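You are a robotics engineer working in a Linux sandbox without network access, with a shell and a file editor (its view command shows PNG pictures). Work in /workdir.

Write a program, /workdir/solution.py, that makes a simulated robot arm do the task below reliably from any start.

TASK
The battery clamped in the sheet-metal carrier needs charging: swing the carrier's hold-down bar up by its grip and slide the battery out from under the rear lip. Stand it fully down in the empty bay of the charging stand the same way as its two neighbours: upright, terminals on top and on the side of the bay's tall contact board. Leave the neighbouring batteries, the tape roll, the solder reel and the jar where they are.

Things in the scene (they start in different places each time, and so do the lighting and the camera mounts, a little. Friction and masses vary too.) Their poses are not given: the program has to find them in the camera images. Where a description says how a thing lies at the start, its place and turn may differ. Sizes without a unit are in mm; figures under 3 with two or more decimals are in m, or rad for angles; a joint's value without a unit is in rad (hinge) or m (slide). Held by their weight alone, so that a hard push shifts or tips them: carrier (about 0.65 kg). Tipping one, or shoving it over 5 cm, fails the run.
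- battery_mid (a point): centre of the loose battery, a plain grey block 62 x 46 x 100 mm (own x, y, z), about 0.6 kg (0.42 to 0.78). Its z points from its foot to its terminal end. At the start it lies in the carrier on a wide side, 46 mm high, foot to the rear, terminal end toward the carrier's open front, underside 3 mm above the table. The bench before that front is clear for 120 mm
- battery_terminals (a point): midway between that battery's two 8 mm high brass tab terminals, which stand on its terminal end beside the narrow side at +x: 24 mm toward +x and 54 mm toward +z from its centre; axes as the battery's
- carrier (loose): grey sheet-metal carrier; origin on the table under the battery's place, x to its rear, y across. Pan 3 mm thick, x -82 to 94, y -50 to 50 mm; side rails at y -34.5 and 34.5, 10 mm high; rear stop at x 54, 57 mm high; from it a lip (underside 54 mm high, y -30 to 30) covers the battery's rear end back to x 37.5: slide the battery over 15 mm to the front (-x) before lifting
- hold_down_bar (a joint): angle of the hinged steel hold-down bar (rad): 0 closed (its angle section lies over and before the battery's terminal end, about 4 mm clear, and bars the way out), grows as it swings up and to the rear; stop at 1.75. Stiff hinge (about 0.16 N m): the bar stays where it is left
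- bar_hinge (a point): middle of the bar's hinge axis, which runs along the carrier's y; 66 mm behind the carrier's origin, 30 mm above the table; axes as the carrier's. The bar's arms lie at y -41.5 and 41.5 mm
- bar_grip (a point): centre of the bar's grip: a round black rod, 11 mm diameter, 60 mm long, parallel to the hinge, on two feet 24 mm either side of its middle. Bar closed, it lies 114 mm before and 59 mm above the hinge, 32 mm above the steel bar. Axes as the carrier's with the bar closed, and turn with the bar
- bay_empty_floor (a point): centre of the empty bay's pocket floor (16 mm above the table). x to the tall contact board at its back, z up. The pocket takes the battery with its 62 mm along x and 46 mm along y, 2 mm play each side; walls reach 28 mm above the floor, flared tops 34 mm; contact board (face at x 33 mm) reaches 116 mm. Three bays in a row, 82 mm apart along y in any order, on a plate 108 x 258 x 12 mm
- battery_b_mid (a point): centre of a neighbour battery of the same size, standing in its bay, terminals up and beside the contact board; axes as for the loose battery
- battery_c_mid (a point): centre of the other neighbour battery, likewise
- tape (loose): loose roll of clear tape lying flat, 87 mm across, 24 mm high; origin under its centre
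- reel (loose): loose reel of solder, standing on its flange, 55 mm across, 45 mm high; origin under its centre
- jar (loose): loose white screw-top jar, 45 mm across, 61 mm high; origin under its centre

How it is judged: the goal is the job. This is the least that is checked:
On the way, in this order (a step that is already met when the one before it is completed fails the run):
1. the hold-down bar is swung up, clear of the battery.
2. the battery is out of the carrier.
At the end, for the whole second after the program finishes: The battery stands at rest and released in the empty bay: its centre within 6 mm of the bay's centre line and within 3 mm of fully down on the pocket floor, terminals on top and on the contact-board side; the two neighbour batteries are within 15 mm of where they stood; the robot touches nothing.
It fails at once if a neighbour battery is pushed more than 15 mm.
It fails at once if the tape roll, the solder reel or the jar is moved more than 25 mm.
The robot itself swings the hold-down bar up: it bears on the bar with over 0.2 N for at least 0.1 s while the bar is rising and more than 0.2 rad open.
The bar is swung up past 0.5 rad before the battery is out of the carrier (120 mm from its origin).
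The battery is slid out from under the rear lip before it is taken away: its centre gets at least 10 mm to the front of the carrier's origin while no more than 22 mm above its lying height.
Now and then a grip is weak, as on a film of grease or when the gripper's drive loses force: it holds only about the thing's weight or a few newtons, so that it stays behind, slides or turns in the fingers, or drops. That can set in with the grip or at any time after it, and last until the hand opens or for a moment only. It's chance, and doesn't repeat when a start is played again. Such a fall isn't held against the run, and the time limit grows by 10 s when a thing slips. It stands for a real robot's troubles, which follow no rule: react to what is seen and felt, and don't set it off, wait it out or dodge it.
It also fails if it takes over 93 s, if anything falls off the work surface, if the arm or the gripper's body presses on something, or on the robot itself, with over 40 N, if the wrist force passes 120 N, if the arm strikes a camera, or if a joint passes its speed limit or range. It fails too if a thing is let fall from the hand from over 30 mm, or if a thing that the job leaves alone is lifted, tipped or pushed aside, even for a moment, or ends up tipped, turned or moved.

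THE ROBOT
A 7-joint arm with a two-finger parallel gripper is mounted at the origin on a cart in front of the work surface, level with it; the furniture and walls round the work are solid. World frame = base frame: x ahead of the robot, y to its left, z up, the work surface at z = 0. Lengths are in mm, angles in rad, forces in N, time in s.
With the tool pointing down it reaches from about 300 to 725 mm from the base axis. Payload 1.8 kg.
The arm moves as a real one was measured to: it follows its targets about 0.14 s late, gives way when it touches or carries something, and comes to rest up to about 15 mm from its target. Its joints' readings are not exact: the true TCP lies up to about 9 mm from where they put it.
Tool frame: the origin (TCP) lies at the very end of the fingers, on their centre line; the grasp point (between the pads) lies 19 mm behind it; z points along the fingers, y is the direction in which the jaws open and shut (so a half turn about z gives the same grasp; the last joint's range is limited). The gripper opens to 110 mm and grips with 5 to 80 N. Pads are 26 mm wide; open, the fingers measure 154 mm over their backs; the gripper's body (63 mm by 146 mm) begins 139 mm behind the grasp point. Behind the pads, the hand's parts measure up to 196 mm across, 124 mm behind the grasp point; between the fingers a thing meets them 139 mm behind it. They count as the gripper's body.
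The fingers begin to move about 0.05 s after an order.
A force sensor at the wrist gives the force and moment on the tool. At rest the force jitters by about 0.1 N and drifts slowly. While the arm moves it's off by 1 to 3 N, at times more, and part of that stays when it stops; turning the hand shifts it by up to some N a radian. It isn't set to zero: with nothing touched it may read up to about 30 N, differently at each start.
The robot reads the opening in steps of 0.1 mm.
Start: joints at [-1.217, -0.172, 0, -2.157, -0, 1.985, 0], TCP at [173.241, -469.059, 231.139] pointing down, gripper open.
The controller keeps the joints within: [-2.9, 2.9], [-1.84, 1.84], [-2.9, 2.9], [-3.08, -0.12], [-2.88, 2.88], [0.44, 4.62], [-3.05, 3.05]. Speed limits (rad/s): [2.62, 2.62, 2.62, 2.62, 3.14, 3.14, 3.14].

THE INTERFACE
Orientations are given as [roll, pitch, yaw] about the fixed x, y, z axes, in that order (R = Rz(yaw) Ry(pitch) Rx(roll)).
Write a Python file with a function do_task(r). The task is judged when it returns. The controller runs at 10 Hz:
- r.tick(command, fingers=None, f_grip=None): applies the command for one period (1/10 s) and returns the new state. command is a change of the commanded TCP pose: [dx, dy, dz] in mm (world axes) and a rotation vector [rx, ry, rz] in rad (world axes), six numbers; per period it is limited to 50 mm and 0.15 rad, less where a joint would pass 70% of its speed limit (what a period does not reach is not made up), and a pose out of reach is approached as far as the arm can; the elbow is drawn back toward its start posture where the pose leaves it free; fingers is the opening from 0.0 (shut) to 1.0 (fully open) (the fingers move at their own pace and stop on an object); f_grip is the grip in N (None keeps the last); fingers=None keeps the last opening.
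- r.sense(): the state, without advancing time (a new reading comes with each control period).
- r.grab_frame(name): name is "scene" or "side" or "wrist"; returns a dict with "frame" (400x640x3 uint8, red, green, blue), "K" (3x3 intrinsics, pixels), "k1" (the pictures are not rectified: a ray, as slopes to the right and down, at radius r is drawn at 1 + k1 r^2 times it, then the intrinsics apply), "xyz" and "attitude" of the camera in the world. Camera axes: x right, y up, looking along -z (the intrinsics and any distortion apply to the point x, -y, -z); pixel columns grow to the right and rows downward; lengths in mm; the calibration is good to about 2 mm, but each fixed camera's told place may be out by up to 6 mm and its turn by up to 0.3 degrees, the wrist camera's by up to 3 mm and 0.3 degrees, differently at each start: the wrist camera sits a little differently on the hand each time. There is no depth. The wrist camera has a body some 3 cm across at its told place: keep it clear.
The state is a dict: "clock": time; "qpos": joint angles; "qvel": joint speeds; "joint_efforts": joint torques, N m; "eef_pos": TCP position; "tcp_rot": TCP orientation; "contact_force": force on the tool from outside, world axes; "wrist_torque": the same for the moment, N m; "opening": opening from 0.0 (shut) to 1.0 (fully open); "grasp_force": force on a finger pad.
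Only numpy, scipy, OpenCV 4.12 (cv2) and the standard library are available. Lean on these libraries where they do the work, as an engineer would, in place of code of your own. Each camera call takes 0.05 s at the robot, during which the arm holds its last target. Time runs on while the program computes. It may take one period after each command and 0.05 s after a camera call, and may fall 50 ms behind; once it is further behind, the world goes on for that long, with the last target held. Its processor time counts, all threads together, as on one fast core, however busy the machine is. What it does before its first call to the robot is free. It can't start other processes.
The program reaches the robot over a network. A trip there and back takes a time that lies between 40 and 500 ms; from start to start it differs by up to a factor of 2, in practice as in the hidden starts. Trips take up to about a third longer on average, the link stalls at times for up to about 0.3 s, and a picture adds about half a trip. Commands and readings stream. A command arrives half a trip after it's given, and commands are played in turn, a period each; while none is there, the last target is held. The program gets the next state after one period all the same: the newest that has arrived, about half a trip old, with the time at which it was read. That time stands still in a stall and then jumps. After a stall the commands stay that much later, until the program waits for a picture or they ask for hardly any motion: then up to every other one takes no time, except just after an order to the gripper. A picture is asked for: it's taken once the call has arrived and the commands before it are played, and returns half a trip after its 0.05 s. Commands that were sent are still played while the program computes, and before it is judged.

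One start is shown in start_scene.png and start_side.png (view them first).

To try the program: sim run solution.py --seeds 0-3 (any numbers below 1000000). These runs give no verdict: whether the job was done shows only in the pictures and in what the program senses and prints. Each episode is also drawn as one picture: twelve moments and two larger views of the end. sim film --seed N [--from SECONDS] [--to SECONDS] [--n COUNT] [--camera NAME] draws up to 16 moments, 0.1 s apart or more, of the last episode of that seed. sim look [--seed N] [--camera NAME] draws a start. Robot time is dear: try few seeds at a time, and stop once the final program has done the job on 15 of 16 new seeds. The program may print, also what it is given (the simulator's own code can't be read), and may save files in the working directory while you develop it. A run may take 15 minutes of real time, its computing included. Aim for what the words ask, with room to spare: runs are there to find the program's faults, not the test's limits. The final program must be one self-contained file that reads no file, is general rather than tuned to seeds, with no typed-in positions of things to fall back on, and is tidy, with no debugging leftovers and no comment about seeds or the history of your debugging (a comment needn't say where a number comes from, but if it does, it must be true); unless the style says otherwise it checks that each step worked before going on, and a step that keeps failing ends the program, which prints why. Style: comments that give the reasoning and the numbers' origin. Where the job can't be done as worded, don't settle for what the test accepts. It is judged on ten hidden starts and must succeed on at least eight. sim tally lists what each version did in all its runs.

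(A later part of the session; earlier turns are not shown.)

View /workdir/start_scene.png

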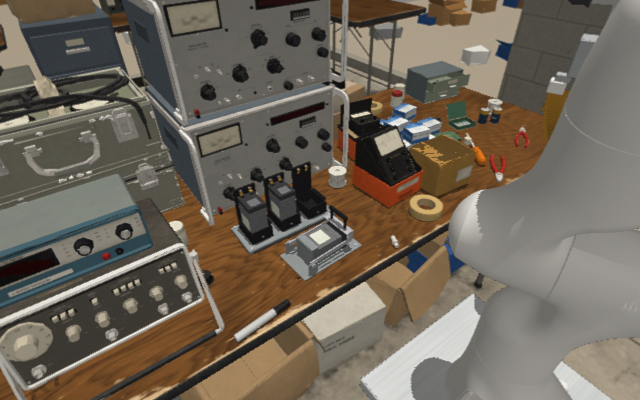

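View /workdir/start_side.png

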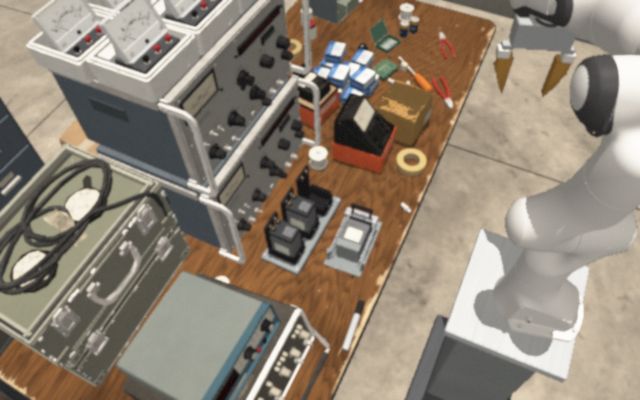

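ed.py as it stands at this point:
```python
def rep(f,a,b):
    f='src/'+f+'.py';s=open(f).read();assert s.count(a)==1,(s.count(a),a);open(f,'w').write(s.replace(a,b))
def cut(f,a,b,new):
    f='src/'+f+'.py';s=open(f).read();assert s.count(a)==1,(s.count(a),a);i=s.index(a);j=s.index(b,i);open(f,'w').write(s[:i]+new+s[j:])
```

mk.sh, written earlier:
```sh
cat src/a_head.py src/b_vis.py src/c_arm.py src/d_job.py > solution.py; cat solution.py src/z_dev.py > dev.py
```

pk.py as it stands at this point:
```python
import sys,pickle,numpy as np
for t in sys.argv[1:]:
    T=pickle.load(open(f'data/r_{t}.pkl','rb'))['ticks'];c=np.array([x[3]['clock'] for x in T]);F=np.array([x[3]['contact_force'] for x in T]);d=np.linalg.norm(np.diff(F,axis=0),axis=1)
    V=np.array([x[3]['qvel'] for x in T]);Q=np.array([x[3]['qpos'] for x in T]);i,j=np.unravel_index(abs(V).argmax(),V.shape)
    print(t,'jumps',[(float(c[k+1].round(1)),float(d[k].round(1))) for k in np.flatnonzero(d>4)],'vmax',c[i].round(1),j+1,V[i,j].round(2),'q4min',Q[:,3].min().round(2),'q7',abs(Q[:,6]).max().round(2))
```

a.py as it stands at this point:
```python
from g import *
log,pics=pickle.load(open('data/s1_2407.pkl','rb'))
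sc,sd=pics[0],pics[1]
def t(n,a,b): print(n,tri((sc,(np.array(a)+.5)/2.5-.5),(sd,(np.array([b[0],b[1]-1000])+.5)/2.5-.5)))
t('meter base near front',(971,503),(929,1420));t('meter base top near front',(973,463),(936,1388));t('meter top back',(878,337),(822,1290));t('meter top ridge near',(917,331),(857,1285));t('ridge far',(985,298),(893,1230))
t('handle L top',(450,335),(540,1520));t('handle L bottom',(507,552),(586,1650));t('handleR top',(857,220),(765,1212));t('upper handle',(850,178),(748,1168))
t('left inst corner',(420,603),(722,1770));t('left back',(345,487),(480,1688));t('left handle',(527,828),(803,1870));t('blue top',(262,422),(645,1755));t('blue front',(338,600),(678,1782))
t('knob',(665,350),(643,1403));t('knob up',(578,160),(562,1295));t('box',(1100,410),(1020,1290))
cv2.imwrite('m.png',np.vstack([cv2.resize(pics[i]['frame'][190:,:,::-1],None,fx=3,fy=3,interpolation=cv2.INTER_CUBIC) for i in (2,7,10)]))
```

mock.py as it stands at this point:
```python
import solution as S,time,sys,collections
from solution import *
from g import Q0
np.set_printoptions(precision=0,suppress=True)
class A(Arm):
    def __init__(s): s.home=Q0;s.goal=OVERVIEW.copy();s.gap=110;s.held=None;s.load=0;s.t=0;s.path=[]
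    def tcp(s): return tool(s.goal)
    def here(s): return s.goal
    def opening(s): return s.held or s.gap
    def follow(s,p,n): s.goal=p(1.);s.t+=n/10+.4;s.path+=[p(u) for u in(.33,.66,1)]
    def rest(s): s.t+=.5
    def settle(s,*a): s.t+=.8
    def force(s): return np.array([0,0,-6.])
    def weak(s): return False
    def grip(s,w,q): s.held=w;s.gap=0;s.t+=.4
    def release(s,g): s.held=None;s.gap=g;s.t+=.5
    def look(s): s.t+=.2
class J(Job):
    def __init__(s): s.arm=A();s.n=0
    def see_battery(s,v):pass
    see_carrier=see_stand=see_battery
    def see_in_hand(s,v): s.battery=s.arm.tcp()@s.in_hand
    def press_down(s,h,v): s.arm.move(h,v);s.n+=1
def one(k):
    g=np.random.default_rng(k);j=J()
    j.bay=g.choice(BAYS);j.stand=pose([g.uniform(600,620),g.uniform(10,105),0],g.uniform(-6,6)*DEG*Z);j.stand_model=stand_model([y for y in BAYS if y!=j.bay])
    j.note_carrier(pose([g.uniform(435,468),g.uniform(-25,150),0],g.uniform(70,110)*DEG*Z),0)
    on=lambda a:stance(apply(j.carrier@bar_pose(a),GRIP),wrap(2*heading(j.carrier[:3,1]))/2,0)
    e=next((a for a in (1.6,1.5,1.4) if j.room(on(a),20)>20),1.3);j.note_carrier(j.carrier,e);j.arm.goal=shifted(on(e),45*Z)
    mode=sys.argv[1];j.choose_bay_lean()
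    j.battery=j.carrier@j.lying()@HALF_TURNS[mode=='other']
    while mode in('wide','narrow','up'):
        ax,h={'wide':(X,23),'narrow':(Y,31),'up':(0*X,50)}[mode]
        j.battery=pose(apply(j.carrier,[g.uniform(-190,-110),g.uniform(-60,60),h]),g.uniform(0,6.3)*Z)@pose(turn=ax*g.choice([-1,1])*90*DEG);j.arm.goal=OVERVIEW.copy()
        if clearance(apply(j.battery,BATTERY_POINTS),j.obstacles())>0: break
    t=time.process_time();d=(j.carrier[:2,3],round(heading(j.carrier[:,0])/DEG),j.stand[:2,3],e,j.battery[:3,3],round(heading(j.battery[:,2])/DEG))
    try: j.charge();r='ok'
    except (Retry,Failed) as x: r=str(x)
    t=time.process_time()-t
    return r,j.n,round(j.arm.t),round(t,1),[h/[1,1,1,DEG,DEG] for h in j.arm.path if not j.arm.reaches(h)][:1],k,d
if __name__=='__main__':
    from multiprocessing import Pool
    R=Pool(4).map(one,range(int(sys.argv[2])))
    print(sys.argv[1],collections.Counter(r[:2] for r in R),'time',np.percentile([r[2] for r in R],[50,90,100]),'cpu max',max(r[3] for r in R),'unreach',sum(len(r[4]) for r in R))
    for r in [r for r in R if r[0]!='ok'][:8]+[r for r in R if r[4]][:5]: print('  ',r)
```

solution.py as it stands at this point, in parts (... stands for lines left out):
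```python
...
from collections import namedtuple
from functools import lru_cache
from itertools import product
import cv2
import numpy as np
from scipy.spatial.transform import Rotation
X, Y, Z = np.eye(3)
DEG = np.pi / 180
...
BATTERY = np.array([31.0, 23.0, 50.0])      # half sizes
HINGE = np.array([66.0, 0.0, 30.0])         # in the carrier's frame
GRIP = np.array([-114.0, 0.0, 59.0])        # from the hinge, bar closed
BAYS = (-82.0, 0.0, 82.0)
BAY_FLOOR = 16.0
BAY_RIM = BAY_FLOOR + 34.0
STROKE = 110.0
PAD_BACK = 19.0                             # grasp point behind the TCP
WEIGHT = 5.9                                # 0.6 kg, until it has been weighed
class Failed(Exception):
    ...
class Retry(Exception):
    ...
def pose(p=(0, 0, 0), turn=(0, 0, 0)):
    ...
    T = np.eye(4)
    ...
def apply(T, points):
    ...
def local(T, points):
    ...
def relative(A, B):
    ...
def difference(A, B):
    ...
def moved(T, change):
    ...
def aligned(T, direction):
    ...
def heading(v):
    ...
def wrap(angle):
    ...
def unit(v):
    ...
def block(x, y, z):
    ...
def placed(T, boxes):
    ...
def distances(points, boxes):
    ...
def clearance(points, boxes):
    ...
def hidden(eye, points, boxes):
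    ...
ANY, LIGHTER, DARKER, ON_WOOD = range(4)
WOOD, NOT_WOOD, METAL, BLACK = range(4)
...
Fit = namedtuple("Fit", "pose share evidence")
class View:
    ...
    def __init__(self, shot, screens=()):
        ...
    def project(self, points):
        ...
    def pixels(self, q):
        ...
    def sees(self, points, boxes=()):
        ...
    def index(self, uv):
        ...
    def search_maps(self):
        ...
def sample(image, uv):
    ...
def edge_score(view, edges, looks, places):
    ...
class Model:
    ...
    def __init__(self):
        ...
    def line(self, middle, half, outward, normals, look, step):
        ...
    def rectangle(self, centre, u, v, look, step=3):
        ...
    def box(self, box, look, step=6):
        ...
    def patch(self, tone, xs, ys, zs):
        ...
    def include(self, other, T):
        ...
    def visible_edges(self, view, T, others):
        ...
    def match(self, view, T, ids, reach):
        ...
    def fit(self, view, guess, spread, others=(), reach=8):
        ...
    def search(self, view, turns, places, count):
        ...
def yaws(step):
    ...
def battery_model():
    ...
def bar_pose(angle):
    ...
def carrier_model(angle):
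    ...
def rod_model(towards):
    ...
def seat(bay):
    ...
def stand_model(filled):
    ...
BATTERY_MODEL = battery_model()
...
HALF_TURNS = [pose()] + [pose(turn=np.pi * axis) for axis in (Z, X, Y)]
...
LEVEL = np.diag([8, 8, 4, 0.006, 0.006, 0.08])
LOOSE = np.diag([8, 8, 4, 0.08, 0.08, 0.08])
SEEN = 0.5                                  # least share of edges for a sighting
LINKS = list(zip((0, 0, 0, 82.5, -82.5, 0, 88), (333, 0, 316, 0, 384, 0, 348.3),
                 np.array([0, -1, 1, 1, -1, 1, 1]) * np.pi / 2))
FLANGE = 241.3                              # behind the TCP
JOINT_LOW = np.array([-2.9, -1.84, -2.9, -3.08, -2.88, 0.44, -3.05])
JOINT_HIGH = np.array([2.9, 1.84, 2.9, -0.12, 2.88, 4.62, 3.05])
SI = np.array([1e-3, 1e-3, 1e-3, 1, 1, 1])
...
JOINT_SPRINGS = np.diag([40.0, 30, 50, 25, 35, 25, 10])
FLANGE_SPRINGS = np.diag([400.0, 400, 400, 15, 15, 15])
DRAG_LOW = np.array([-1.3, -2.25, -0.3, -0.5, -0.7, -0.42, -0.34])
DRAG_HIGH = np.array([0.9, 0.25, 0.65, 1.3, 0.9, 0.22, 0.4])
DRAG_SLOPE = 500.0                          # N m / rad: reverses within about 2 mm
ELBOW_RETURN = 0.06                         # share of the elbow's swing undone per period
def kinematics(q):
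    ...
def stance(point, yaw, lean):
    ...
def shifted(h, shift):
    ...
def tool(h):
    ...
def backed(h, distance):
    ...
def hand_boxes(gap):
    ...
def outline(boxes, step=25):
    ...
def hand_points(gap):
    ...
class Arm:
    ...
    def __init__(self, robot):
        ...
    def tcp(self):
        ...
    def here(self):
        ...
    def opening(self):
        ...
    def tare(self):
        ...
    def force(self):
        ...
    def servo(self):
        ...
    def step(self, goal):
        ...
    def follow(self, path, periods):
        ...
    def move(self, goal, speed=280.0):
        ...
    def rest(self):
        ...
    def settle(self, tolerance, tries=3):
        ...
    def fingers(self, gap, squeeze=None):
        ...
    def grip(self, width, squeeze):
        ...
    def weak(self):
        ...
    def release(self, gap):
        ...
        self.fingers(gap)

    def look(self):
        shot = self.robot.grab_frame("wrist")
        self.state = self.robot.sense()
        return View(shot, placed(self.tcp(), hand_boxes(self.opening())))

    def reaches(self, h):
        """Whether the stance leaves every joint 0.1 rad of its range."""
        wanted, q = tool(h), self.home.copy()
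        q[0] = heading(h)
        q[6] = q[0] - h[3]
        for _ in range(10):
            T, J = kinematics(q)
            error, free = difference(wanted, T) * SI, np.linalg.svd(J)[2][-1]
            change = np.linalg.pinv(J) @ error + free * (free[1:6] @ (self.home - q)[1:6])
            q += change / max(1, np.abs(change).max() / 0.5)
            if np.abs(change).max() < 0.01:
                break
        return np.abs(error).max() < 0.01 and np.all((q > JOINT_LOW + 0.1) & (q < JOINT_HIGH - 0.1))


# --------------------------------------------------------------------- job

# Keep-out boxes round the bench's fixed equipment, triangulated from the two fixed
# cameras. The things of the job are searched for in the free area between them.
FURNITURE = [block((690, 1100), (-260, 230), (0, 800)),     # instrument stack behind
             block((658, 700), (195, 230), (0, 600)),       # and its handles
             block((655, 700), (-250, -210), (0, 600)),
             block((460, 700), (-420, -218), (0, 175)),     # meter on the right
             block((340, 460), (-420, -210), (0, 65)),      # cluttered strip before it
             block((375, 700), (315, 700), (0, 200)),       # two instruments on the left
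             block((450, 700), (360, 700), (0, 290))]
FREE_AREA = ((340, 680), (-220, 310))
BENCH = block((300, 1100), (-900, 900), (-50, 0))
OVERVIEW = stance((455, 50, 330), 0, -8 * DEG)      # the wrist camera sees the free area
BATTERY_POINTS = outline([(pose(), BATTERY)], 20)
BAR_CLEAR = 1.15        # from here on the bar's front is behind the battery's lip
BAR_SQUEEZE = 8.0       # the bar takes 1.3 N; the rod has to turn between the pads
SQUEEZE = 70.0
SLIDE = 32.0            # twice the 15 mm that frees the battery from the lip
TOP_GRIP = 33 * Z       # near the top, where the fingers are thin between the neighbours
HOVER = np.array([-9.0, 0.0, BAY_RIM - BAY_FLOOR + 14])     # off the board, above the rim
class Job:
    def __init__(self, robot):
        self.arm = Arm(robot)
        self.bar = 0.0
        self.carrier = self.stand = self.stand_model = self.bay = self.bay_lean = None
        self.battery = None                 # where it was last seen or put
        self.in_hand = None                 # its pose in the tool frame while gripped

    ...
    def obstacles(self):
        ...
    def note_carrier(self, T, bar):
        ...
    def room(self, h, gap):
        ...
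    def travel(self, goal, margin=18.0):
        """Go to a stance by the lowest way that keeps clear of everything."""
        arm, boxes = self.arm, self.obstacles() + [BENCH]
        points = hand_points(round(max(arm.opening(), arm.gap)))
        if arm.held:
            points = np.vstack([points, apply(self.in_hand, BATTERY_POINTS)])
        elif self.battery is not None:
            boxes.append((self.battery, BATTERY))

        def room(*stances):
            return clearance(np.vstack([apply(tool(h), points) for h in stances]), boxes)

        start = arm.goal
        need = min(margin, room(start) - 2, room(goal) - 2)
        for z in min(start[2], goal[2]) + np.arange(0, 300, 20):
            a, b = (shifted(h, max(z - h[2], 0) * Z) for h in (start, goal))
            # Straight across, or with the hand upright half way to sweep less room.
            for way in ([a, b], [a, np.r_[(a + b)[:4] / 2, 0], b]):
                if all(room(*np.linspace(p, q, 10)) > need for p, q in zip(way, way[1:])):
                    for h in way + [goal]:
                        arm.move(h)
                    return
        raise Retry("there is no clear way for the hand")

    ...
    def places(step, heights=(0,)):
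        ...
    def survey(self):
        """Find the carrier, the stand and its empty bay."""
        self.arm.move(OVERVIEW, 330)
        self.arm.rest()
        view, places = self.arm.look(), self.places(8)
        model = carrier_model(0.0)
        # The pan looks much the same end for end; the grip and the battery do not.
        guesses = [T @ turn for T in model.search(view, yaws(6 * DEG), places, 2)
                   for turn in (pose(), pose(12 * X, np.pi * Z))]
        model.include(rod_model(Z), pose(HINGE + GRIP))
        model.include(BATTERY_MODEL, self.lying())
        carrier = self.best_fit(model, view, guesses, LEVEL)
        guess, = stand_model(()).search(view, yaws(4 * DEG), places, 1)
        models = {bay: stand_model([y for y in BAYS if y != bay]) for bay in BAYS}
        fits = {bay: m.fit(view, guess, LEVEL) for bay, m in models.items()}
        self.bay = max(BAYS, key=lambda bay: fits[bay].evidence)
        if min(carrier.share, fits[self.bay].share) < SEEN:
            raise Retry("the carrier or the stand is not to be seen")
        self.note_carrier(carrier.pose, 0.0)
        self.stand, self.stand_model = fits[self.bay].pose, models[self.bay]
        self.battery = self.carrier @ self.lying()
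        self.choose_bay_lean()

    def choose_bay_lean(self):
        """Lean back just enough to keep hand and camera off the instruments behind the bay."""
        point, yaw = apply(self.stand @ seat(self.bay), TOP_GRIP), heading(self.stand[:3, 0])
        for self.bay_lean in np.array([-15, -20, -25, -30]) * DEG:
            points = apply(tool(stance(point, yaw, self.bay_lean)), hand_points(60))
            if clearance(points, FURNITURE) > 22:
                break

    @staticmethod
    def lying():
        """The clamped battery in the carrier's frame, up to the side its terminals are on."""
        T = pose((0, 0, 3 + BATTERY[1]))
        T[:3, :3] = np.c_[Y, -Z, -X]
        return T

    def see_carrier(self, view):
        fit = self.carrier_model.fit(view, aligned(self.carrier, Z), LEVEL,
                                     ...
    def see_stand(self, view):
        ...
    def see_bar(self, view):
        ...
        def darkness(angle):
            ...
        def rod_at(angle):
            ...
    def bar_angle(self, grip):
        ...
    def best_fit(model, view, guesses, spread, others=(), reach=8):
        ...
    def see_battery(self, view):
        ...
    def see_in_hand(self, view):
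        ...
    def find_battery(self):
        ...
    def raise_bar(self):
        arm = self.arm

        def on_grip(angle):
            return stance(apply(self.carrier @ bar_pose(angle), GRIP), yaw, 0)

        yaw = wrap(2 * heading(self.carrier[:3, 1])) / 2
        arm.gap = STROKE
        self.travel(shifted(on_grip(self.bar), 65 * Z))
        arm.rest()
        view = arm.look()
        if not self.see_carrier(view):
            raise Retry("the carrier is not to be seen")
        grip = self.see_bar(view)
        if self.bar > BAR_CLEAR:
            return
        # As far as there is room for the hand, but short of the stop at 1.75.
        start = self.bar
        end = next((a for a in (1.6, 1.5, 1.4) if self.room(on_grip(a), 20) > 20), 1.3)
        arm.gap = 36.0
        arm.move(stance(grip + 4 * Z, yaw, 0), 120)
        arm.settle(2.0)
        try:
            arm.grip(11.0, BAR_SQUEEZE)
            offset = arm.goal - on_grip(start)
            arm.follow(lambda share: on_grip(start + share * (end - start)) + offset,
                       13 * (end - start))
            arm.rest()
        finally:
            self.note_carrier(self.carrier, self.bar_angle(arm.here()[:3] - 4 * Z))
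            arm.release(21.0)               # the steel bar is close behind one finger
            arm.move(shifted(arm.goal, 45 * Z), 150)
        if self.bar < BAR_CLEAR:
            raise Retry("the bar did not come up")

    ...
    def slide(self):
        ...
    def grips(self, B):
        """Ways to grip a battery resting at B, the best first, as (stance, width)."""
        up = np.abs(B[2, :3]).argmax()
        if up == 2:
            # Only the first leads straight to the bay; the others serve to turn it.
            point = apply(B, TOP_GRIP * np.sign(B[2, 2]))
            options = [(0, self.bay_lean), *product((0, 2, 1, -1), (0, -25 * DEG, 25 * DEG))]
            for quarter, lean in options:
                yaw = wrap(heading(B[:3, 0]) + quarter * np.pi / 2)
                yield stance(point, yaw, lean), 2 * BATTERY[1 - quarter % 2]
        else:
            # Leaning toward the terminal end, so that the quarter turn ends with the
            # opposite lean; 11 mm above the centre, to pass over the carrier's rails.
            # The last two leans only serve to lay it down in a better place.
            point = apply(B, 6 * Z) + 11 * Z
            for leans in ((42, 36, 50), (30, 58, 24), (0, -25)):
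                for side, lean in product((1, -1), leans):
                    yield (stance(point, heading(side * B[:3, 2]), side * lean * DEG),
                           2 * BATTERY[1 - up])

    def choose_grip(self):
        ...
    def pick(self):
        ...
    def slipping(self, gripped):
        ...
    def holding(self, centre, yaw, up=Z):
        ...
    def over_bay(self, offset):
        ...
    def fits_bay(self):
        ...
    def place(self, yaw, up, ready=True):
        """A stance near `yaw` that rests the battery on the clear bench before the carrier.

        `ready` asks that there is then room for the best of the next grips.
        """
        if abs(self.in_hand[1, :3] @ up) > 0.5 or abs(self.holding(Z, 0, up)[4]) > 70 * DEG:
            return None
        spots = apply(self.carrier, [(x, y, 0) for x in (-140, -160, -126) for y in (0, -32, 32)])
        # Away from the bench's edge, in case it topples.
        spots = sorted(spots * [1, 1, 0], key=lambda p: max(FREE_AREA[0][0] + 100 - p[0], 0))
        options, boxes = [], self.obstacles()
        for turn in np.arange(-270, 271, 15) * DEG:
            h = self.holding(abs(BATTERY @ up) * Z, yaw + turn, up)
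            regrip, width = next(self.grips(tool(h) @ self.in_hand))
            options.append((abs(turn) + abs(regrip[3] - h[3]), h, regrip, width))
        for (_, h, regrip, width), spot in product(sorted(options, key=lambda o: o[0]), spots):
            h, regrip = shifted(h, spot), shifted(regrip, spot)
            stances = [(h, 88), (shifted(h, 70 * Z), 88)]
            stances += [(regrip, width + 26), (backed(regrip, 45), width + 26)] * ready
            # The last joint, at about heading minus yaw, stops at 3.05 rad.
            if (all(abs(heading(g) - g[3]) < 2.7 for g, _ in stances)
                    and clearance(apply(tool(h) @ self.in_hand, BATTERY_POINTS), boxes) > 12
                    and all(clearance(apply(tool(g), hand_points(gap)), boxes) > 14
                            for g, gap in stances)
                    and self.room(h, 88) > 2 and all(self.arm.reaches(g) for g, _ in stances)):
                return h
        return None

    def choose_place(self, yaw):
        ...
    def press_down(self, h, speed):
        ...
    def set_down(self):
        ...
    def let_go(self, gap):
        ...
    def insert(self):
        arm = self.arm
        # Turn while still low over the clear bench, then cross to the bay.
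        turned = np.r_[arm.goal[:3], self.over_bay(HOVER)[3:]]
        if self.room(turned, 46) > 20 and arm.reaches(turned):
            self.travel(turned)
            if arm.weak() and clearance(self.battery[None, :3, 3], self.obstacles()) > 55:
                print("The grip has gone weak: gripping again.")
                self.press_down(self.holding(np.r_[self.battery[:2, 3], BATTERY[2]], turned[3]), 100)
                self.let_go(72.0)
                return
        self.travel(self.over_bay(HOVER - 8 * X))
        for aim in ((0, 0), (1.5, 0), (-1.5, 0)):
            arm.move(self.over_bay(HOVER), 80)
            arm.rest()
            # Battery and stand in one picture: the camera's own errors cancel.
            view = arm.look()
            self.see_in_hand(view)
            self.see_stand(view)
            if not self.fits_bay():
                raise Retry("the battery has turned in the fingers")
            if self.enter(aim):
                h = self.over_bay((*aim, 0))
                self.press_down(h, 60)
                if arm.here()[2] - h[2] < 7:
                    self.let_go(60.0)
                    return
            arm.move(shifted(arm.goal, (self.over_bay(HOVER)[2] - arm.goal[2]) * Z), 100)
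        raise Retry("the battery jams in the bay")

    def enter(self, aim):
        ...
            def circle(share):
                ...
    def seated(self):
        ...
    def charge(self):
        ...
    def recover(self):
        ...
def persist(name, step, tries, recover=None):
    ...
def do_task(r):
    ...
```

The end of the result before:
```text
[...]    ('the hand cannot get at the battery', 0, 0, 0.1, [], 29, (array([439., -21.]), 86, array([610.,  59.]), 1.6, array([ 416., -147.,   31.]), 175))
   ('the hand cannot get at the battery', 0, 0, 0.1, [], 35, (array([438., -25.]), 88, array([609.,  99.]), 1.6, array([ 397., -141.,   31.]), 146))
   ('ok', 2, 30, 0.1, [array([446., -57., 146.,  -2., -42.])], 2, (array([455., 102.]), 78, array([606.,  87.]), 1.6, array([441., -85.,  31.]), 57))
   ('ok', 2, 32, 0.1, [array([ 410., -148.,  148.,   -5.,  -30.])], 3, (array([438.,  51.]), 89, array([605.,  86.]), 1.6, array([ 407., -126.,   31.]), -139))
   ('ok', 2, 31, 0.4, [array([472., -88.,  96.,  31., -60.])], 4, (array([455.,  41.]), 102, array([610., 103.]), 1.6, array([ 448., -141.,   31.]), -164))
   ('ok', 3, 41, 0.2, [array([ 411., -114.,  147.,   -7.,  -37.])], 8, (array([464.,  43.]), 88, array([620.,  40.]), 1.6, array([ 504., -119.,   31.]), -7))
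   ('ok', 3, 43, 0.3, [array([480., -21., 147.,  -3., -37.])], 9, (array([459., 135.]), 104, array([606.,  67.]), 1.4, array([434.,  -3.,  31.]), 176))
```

```bash
cd /workdir; cat > fv.py <<'E'
import pickle
from solution import *
ims=[]
S=[pickle.load(open(f'data/r_{t}.pkl','rb'))['views'][i]['shot'] for t,i in (('24074',0),('54352',7))]+pickle.load(open('data/s1_2407.pkl','rb'))[1][:2]
for s in S:
    V=View(s);im=cv2.resize(s['frame'][...,::-1],None,fx=1.5,fy=1.5,interpolation=cv2.INTER_CUBIC)
    P=outline(FURNITURE,4);P=P[((P-V.eye)@V.axes)[:,2]>50]
    for p in V.project(P)*1.5: cv2.circle(im,tuple(int(x) for x in p),0,(0,255,0))
    ims.append(im)
cv2.imwrite('m.png',np.vstack([np.hstack(ims[:2]),np.hstack(ims[2:])]))
E
python3 - <<'E'
from ed import *
rep('d_job','''             block((460, 700), (-420, -218), (0, 175)),     # meter on the right
''','''             block((535, 700), (-420, -218), (0, 175)),     # meter on the right
             block((465, 535), (-350, -224), (0, 150)),     # and its sloping front
''')
rep('d_job','block((340, 460), (-420, -210), (0, 65)), ','block((340, 700), (-420, -215), (0, 62)), ')
rep('d_job','# cluttered strip before it','# low clutter on that side')
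cut('d_job','            # Straight across','        raise Retry("there is no clear way','''            # Straight across, or with the hand upright on the way to sweep less room.
            upright = np.array([a, (a + b) / 2, b]) * [1, 1, 1, 1, 0]
            for way in ([a, b], [a, upright[1], b], [a, upright[0], upright[2], b]):
                legs = [np.linspace(p, q, 9) for p, q in zip(way, way[1:])]
                if (all(room(*leg) > need for leg in legs)
                        and all(arm.reaches(h, 0.06) for leg in legs for h in leg[2::2])):
                    for h in way + [goal]:
                        arm.move(h)
                    return
''')
rep('d_job','''        for z in min(start[2], goal[2]) + np.arange(0, 300, 20):''','''        for z in np.arange(min(start[2], goal[2]), max(start[2], goal[2], 280) + 21, 20):''')
rep('c_arm','''def reaches(self, h):
        """Whether the stance leaves every joint 0.1 rad of its range."""''','''def reaches(self, h, spare=0.1):
        """Whether the stance leaves every joint `spare` rad of its range."""''')
rep('c_arm','''        return np.abs(error).max() < 0.01 and np.all((q > JOINT_LOW + 0.1) & (q < JOINT_HIGH - 0.1))''','''        return np.abs(error).max() < 0.01 and min(*(q - JOINT_LOW), *(JOINT_HIGH - q)) > spare''')
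cut('d_job','''        spots = apply(self.carrier, [(x''','''        options, boxes''','')
rep('d_job','''key=lambda o: o[0]), spots):''','''key=lambda o: o[0]), self.spots):''')
rep('d_job','''        for (_, h, regrip, width), spot in product(sorted(options, key=lambda o: o[0]), self.spots):''','''        options.sort(key=lambda option: option[0])
        for (_, h, regrip, width), spot in product(options, self.spots):''')
rep('d_job','''        self.choose_bay_lean()

''','''        self.choose_bay_lean()
        self.choose_spots(view)

    def choose_spots(self, view):
        """List places before the carrier where the bench is seen to be bare."""
        spots = apply(self.carrier, list(product((-126, -145, -170), range(-60, 61, 30), (0,))))
        ring = np.vstack([yaws(30 * DEG) @ (radius * X) for radius in (15, 32, 48)])
        self.spots = []
        for spot in spots[spots[:, 0] > FREE_AREA[0][0] + 55] * [1, 1, 0]:
            points = spot + ring
            points = points[view.sees(points, self.obstacles())]
            if np.all(view.wood[view.index(view.project(points))] > 0.3):
                self.spots.append(spot)
        # Best is straight ahead, and a battery's length from the edge in case it topples.
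        best = apply(self.carrier, -145 * X)
        best[0] = max(best[0], FREE_AREA[0][0] + 110)
        self.spots.sort(key=lambda spot: np.linalg.norm(spot - best))

''')
rep('d_job','''        self.battery = None                 # where''','''        self.carrier_model = self.carrier_boxes = self.spots = None
        self.battery = None                 # where''')
rep('d_job','''            points = points[view.sees(points, self.obstacles())]
            if np.all(view.wood[view.index(view.project(points))] > 0.3):''','''            points = points[view.sees(points, boxes) & (distances(points, boxes) > 8)]
            if np.sum(view.wood[view.index(view.project(points))] < 0.3) < 2:''')
rep('d_job','        self.spots = []\n','        self.spots, boxes = [], self.obstacles()\n')
rep('d_job','(0, -25)):\n                for side','(0, -20, -40)):\n                for side')
rep('d_job','The last two leans','The last three leans')
E
sh mk.sh; python3 fv.py; python3 - <<'E'
s=open('mock.py').read()
s=s.replace("j.choose_bay_lean()","j.choose_bay_lean();j.choose_spots(W)").replace("def one(k)","W=View(dict(K=np.array([[300,0,320],[0,300,200],[0,0,1]]),k1=0,xyz=[450,0,900],attitude=[0,0,0],frame=np.full((400,640,3),(180,120,70),np.uint8)))\ndef one(k)")
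s=s.replace("[r for r in R if r[4]][:5]","[r for r in R if r[1]==3 and sys.argv[1]=='start'][:8]").replace("reaches(h)][:1]","reaches(h,.03)][:1]")
open('mock.py','w').write(s)
E
export OMP_NUM_THREADS=1 OPENBLAS_NUM_THREADS=1; for m in start other; do python3 mock.py $m 200; done;  for m in up wide narrow; do python3 mock.py $m 60; done
```

View /workdir/m.png

```text
start Counter({('ok', 2): 187, ('ok', 3): 8, ('the hand cannot get at the battery', 0): 5}) time [34. 36. 47.] cpu max 2.9 unreach 10
   ('the hand cannot get at the battery', 0, 0, 1.0, [], 16, (array([456., -21.]), 105, array([609.,  19.]), 1.6, array([456., -21.,  26.]), -75))
   ('the hand cannot get at the battery', 0, 0, 1.1, [], 38, (array([466., -18.]), 103, array([605.,  78.]), 1.6, array([466., -18.,  26.]), -77))
   ('the hand cannot get at the battery', 0, 0, 1.1, [], 49, (array([457., -23.]), 101, array([612.,  47.]), 1.6, array([457., -23.,  26.]), -79))
   ('the hand cannot get at the battery', 0, 0, 0.6, [], 64, (array([463., -10.]), 109, array([610.,  16.]), 1.6, array([463., -10.,  26.]), -71))
   ('the hand cannot get at the battery', 0, 0, 1.1, [], 73, (array([442., -19.]), 104, array([606.,  36.]), 1.6, array([442., -19.,  26.]), -76))
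   ('ok', 3, 44, 1.1, [], 20, (array([449., -12.]), 74, array([609.,  22.]), 1.6, array([449., -12.,  26.]), -106))
   ('ok', 3, 47, 1.5, [], 29, (array([439., -21.]), 86, array([610.,  59.]), 1.6, array([439., -21.,  26.]), -94))
   ('ok', 3, 45, 1.0, [], 31, (array([457., -18.]), 72, array([601.,  74.]), 1.6, array([457., -18.,  26.]), -108))
   ('ok', 3, 46, 0.8, [], 35, (array([438., -25.]), 88, array([609.,  99.]), 1.6, array([438., -25.,  26.]), -92))
   ('ok', 3, 45, 2.8, [], 144, (array([445., -12.]), 108, array([601.,  38.]), 1.6, array([445., -12.,  26.]), -72))
   ('ok', 3, 44, 0.8, [], 159, (array([468.,  42.]), 110, array([612.,  44.]), 1.6, array([468.,  42.,  26.]), -70))
   ('ok', 3, 44, 1.0, [], 189, (array([440., -20.]), 78, array([603.,  54.]), 1.6, array([440., -20.,  26.]), -102))
   ('ok', 3, 42, 1.1, [], 196, (array([439., -23.]), 73, array([608.,  79.]), 1.6, array([439., -23.,  26.]), -107))
other Counter({('ok', 2): 187, ('ok', 3): 8, ('the hand cannot get at the battery', 0): 5}) time [32. 34. 44.] cpu max 2.9 unreach 19
   ('the hand cannot get at the battery', 0, 0, 1.0, [], 16, (array([456., -21.]), 105, array([609.,  19.]), 1.6, array([456., -21.,  26.]), -75))
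   ('the hand cannot get at the battery', 0, 0, 1.1, [], 38, (array([466., -18.]), 103, array([605.,  78.]), 1.6, array([466., -18.,  26.]), -77))
   ('the hand cannot get at the battery', 0, 0, 1.1, [], 49, (array([457., -23.]), 101, array([612.,  47.]), 1.6, array([457., -23.,  26.]), -79))
   ('the hand cannot get at the battery', 0, 0, 0.6, [], 64, (array([463., -10.]), 109, array([610.,  16.]), 1.6, array([463., -10.,  26.]), -71))
   ('the hand cannot get at the battery', 0, 0, 1.1, [], 73, (array([442., -19.]), 104, array([606.,  36.]), 1.6, array([442., -19.,  26.]), -76))
up Counter({('ok', 1): 45, ('ok', 2): 15}) time [18. 29. 31.] cpu max 0.3 unreach 2
wide Counter({('ok', 2): 34, ('ok', 3): 13, ('the hand cannot get at the battery', 0): 13}) time [31. 40. 43.] cpu max 2.2 unreach 10
   ('the hand cannot get at the battery', 0, 0, 0.3, [], 10, (array([452.,  -1.]), 98, array([604.,  89.]), 1.6, array([ 417., -131.,   23.]), -38))
   ('the hand cannot get at the battery', 0, 0, 0.4, [], 12, (array([447.,  15.]), 97, array([619.,  28.]), 1.6, array([ 471., -140.,   23.]), -101))
   ('the hand cannot get at the battery', 0, 0, 0.4, [], 15, (array([454.,   1.]), 99, array([616.,  43.]), 1.6, array([ 484., -159.,   23.]), -98))
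   ('the hand cannot get at the battery', 0, 0, 0.0, [], 16, (array([456., -21.]), 105, array([609.,  19.]), 1.6, array([ 469., -154.,   23.]), -161))
   ('the hand cannot get at the battery', 0, 0, 0.0, [], 20, (array([449., -12.]), 74, array([609.,  22.]), 1.6, array([ 437., -153.,   23.]), 19))
   ('the hand cannot get at the battery', 0, 0, 0.0, [], 31, (array([457., -18.]), 72, array([601.,  74.]), 1.6, array([ 349., -168.,   23.]), 19))
   ('the hand cannot get at the battery', 0, 0, 0.2, [], 35, (array([438., -25.]), 88, array([609.,  99.]), 1.6, array([ 394., -159.,   23.]), -100))
   ('the hand cannot get at the battery', 0, 0, 0.0, [], 38, (array([466., -18.]), 103, array([605.,  78.]), 1.6, array([ 482., -158.,   23.]), -20))
narrow Counter({('ok', 2): 33, ('ok', 3): 14, ('the hand cannot get at the battery', 0): 13}) time [31. 41. 44.] cpu max 1.8 unreach 7
   ('the hand cannot get at the battery', 0, 0, 0.0, [], 5, (array([437.,  42.]), 86, array([616.,  59.]), 1.6, array([ 479., -147.,   31.]), 1))
   ('the hand cannot get at the battery', 0, 0, 0.2, [], 10, (array([452.,  -1.]), 98, array([604.,  89.]), 1.6, array([ 477., -122.,   31.]), -15))
   ('the hand cannot get at the battery', 0, 0, 0.0, [], 15, (array([454.,   1.]), 99, array([616.,  43.]), 1.6, array([ 484., -159.,   31.]), -8))
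   ('the hand cannot get at the battery', 0, 0, 0.1, [], 16, (array([456., -21.]), 105, array([609.,  19.]), 1.6, array([ 481., -155.,   31.]), -152))
   ('the hand cannot get at the battery', 0, 0, 0.0, [], 25, (array([435.,   9.]), 110, array([600.,  31.]), 1.6, array([ 490., -161.,   31.]), -145))
   ('the hand cannot get at the battery', 0, 0, 0.1, [], 29, (array([439., -21.]), 86, array([610.,  59.]), 1.6, array([ 416., -147.,   31.]), 175))
   ('the hand cannot get at the battery', 0, 0, 0.2, [], 35, (array([438., -25.]), 88, array([609.,  99.]), 1.6, array([ 397., -141.,   31.]), 146))
   ('the hand cannot get at the battery', 0, 0, 0.0, [], 38, (array([466., -18.]), 103, array([605.,  78.]), 1.6, array([ 508., -163.,   31.]), -5))
```

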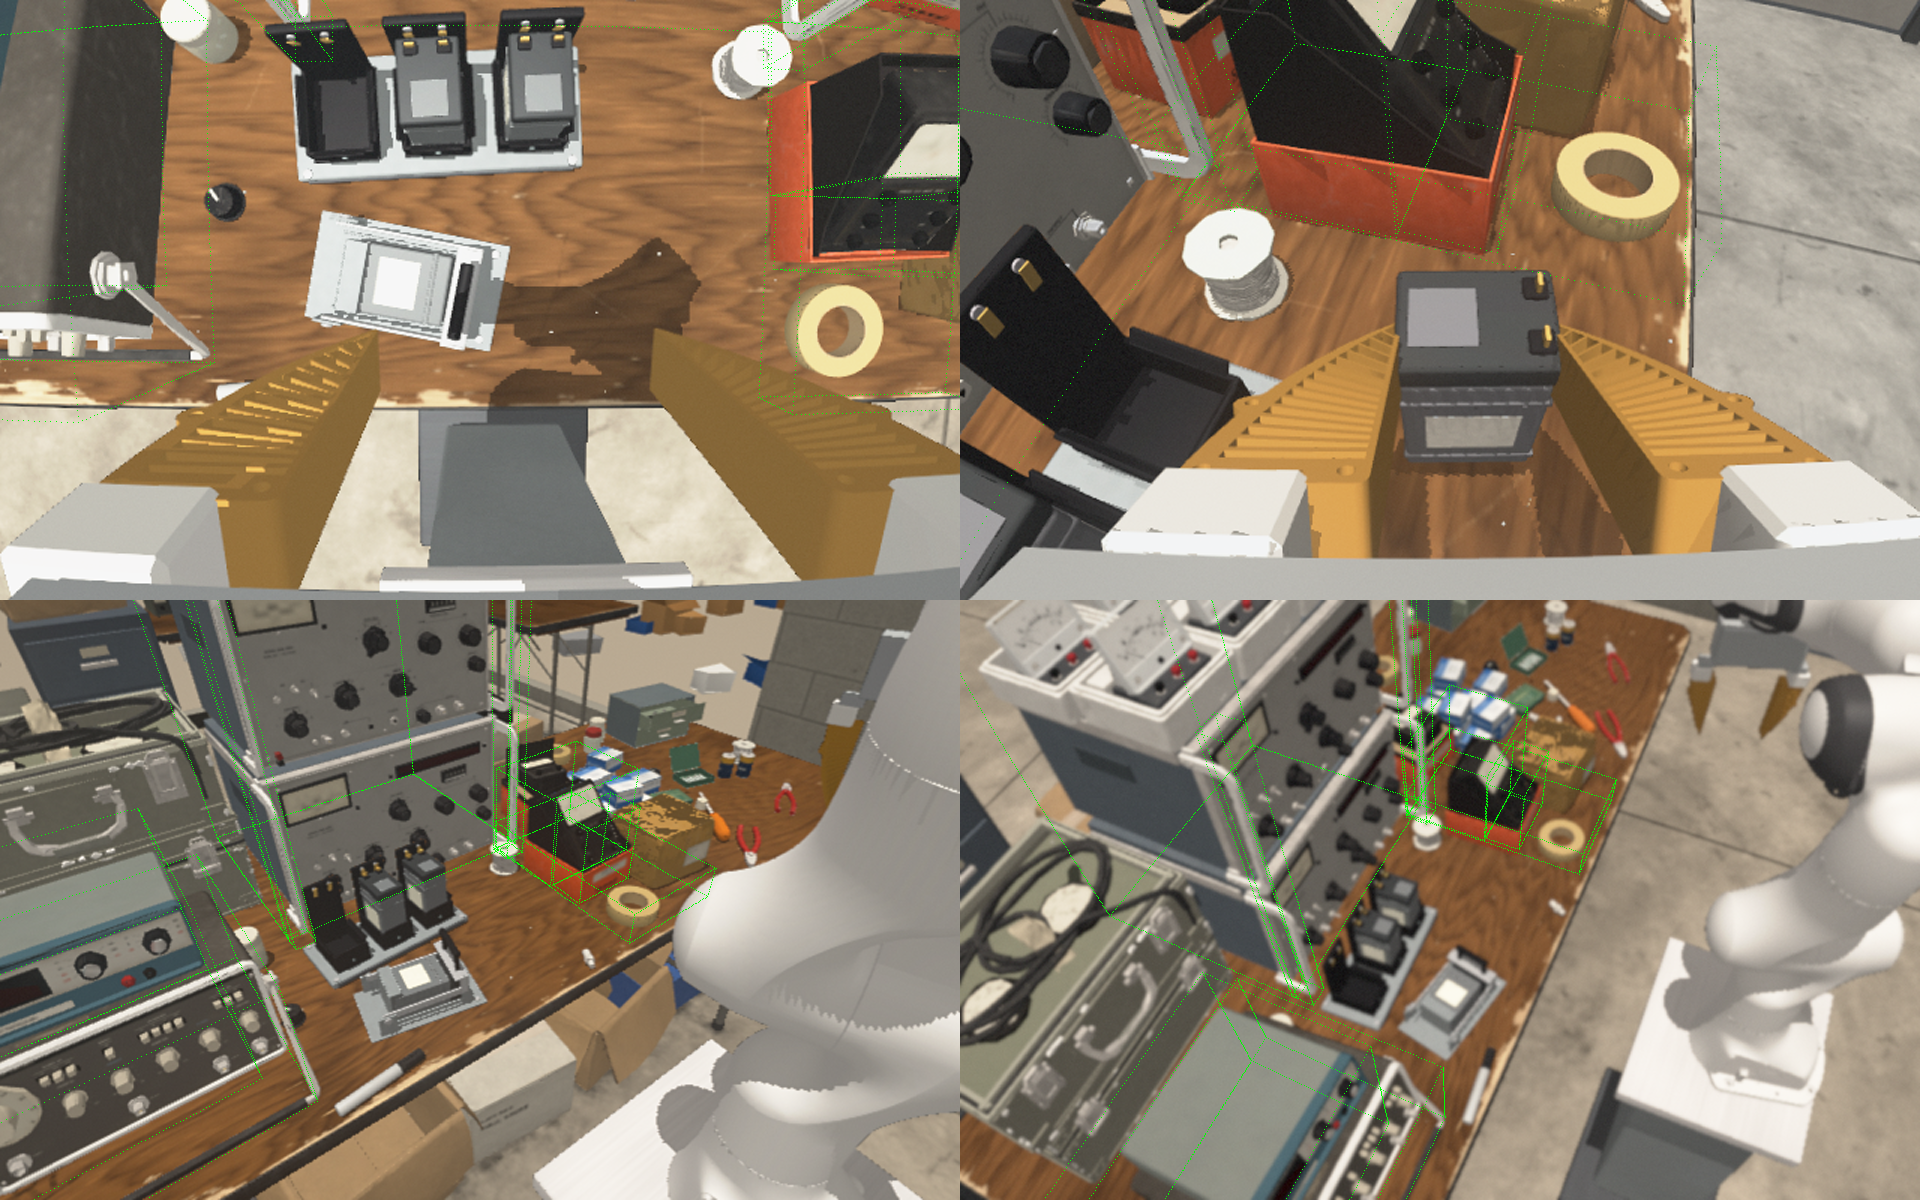

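```bash
cd /workdir; python3 - <<'E'
from ed import *
rep('d_job','(1.6, 1.5, 1.4)','(1.68, 1.6, 1.5, 1.4)')
rep('d_job','block((465, 535), (-350, -224), (0, 150))','block((465, 535), (-350, -224), (0, 135))')
rep('d_job','block((535, 700), (-420, -218), (0, 175))','block((535, 700), (-420, -222), (0, 172))')
rep('d_job','''        raise Retry("the battery jams in the bay")
''','''        # It may hang askew; standing it on the bench makes it upright again.
        self.set_down()
        raise Retry("the battery jams in the bay")
''')
rep('d_job','''        for aim in ((0, 0), (1.5, 0), (-1.5, 0)):''','''        for aim in ((0, 0), (1.5, 0)):      # then nearer the board, which guides it''')
E
sed -i 's/(1.6,1.5,1.4)/(1.68,1.6,1.5,1.4)/' mock.py; sh mk.sh; OMP_NUM_THREADS=1 python3 mock.py start 200;  sim run dev.py --seeds 1,8,10,11,12,13 | grep -v drawn
```

```text
start Counter({('ok', 2): 191, ('ok', 3): 5, ('the hand cannot get at the battery', 0): 4}) time [34. 36. 45.] cpu max 1.3 unreach 9
   ('the hand cannot get at the battery', 0, 0, 1.3, [], 16, (array([456., -21.]), 105, array([609.,  19.]), 1.68, array([456., -21.,  26.]), -75))
   ('the hand cannot get at the battery', 0, 0, 1.3, [], 49, (array([457., -23.]), 101, array([612.,  47.]), 1.68, array([457., -23.,  26.]), -79))
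   ('the hand cannot get at the battery', 0, 0, 0.6, [], 64, (array([463., -10.]), 109, array([610.,  16.]), 1.68, array([463., -10.,  26.]), -71))
   ('the hand cannot get at the battery', 0, 0, 1.3, [], 73, (array([442., -19.]), 104, array([606.,  36.]), 1.68, array([442., -19.,  26.]), -76))
   ('ok', 3, 45, 1.1, [], 31, (array([457., -18.]), 72, array([601.,  74.]), 1.68, array([457., -18.,  26.]), -108))
   ('ok', 3, 45, 1.1, [], 38, (array([466., -18.]), 103, array([605.,  78.]), 1.68, array([466., -18.,  26.]), -77))
   ('ok', 3, 44, 0.8, [], 159, (array([468.,  42.]), 110, array([612.,  44.]), 1.68, array([468.,  42.,  26.]), -70))
   ('ok', 3, 45, 0.9, [], 189, (array([440., -20.]), 78, array([603.,  54.]), 1.68, array([440., -20.,  26.]), -102))
   ('ok', 3, 43, 1.1, [], 196, (array([439., -23.]), 73, array([608.,  79.]), 1.68, array([439., -23.,  26.]), -107))
seed 1: ran (66.58 s, 3.49 s of it while the program computed)
  peaks (forces smoothed over 0.04 s; joint_speed as a share of its limit): {'wrist_N': 10.57, 'joint_speed': 0.61}
  printed:
    moving the battery: it slipped out of the fingers
    Done: the battery stands in the bay.
    tag 6670 69.19] bay [ 0.97  1.38 -1.06] weak [35.6] [36.2]
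seed 8: ran (47.88 s, 1.21 s of it while the program computed)
  peaks (forces smoothed over 0.04 s; joint_speed as a share of its limit): {'wrist_N': 12.23, 'joint_speed': 0.49}
  printed:
    Done: the battery stands in the bay.
    tag 1065 67.13] bay [ 1.25  1.18 -0.77] weak [] []
seed 10: ran (48.13 s, 1.21 s of it while the program computed)
  peaks (forces smoothed over 0.04 s; joint_speed as a share of its limit): {'wrist_N': 9.43, 'joint_speed': 0.59}
  printed:
    Done: the battery stands in the bay.
    tag 15624 66.87] bay [ 1.37  0.21 -1.85] weak [] []
seed 11: ran (48.83 s, 1.23 s of it while the program computed)
  peaks (forces smoothed over 0.04 s; joint_speed as a share of its limit): {'wrist_N': 9.99, 'joint_speed': 0.55}
  printed:
    Done: the battery stands in the bay.
    tag 35858 67.48] bay [ 1.72 -0.83  0.78] weak [] []
seed 12: ran (47.0 s, 1.24 s of it while the program computed)
  peaks (forces smoothed over 0.04 s; joint_speed as a share of its limit): {'wrist_N': 10.6, 'joint_speed': 0.51}
  printed:
    Done: the battery stands in the bay.
    tag 19310 68.13] bay [ 1.73  1.27 -0.84] weak [] []
seed 13: ran (48.33 s, 1.19 s of it while the program computed)
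  peaks (forces smoothed over 0.04 s; joint_speed as a share of its limit): {'wrist_N': 8.96, 'joint_speed': 0.55}
  printed:
    Done: the battery stands in the bay.
    tag 11967 69.38] bay [ 1.75 -0.42  0.44] weak [] []
6 run
```

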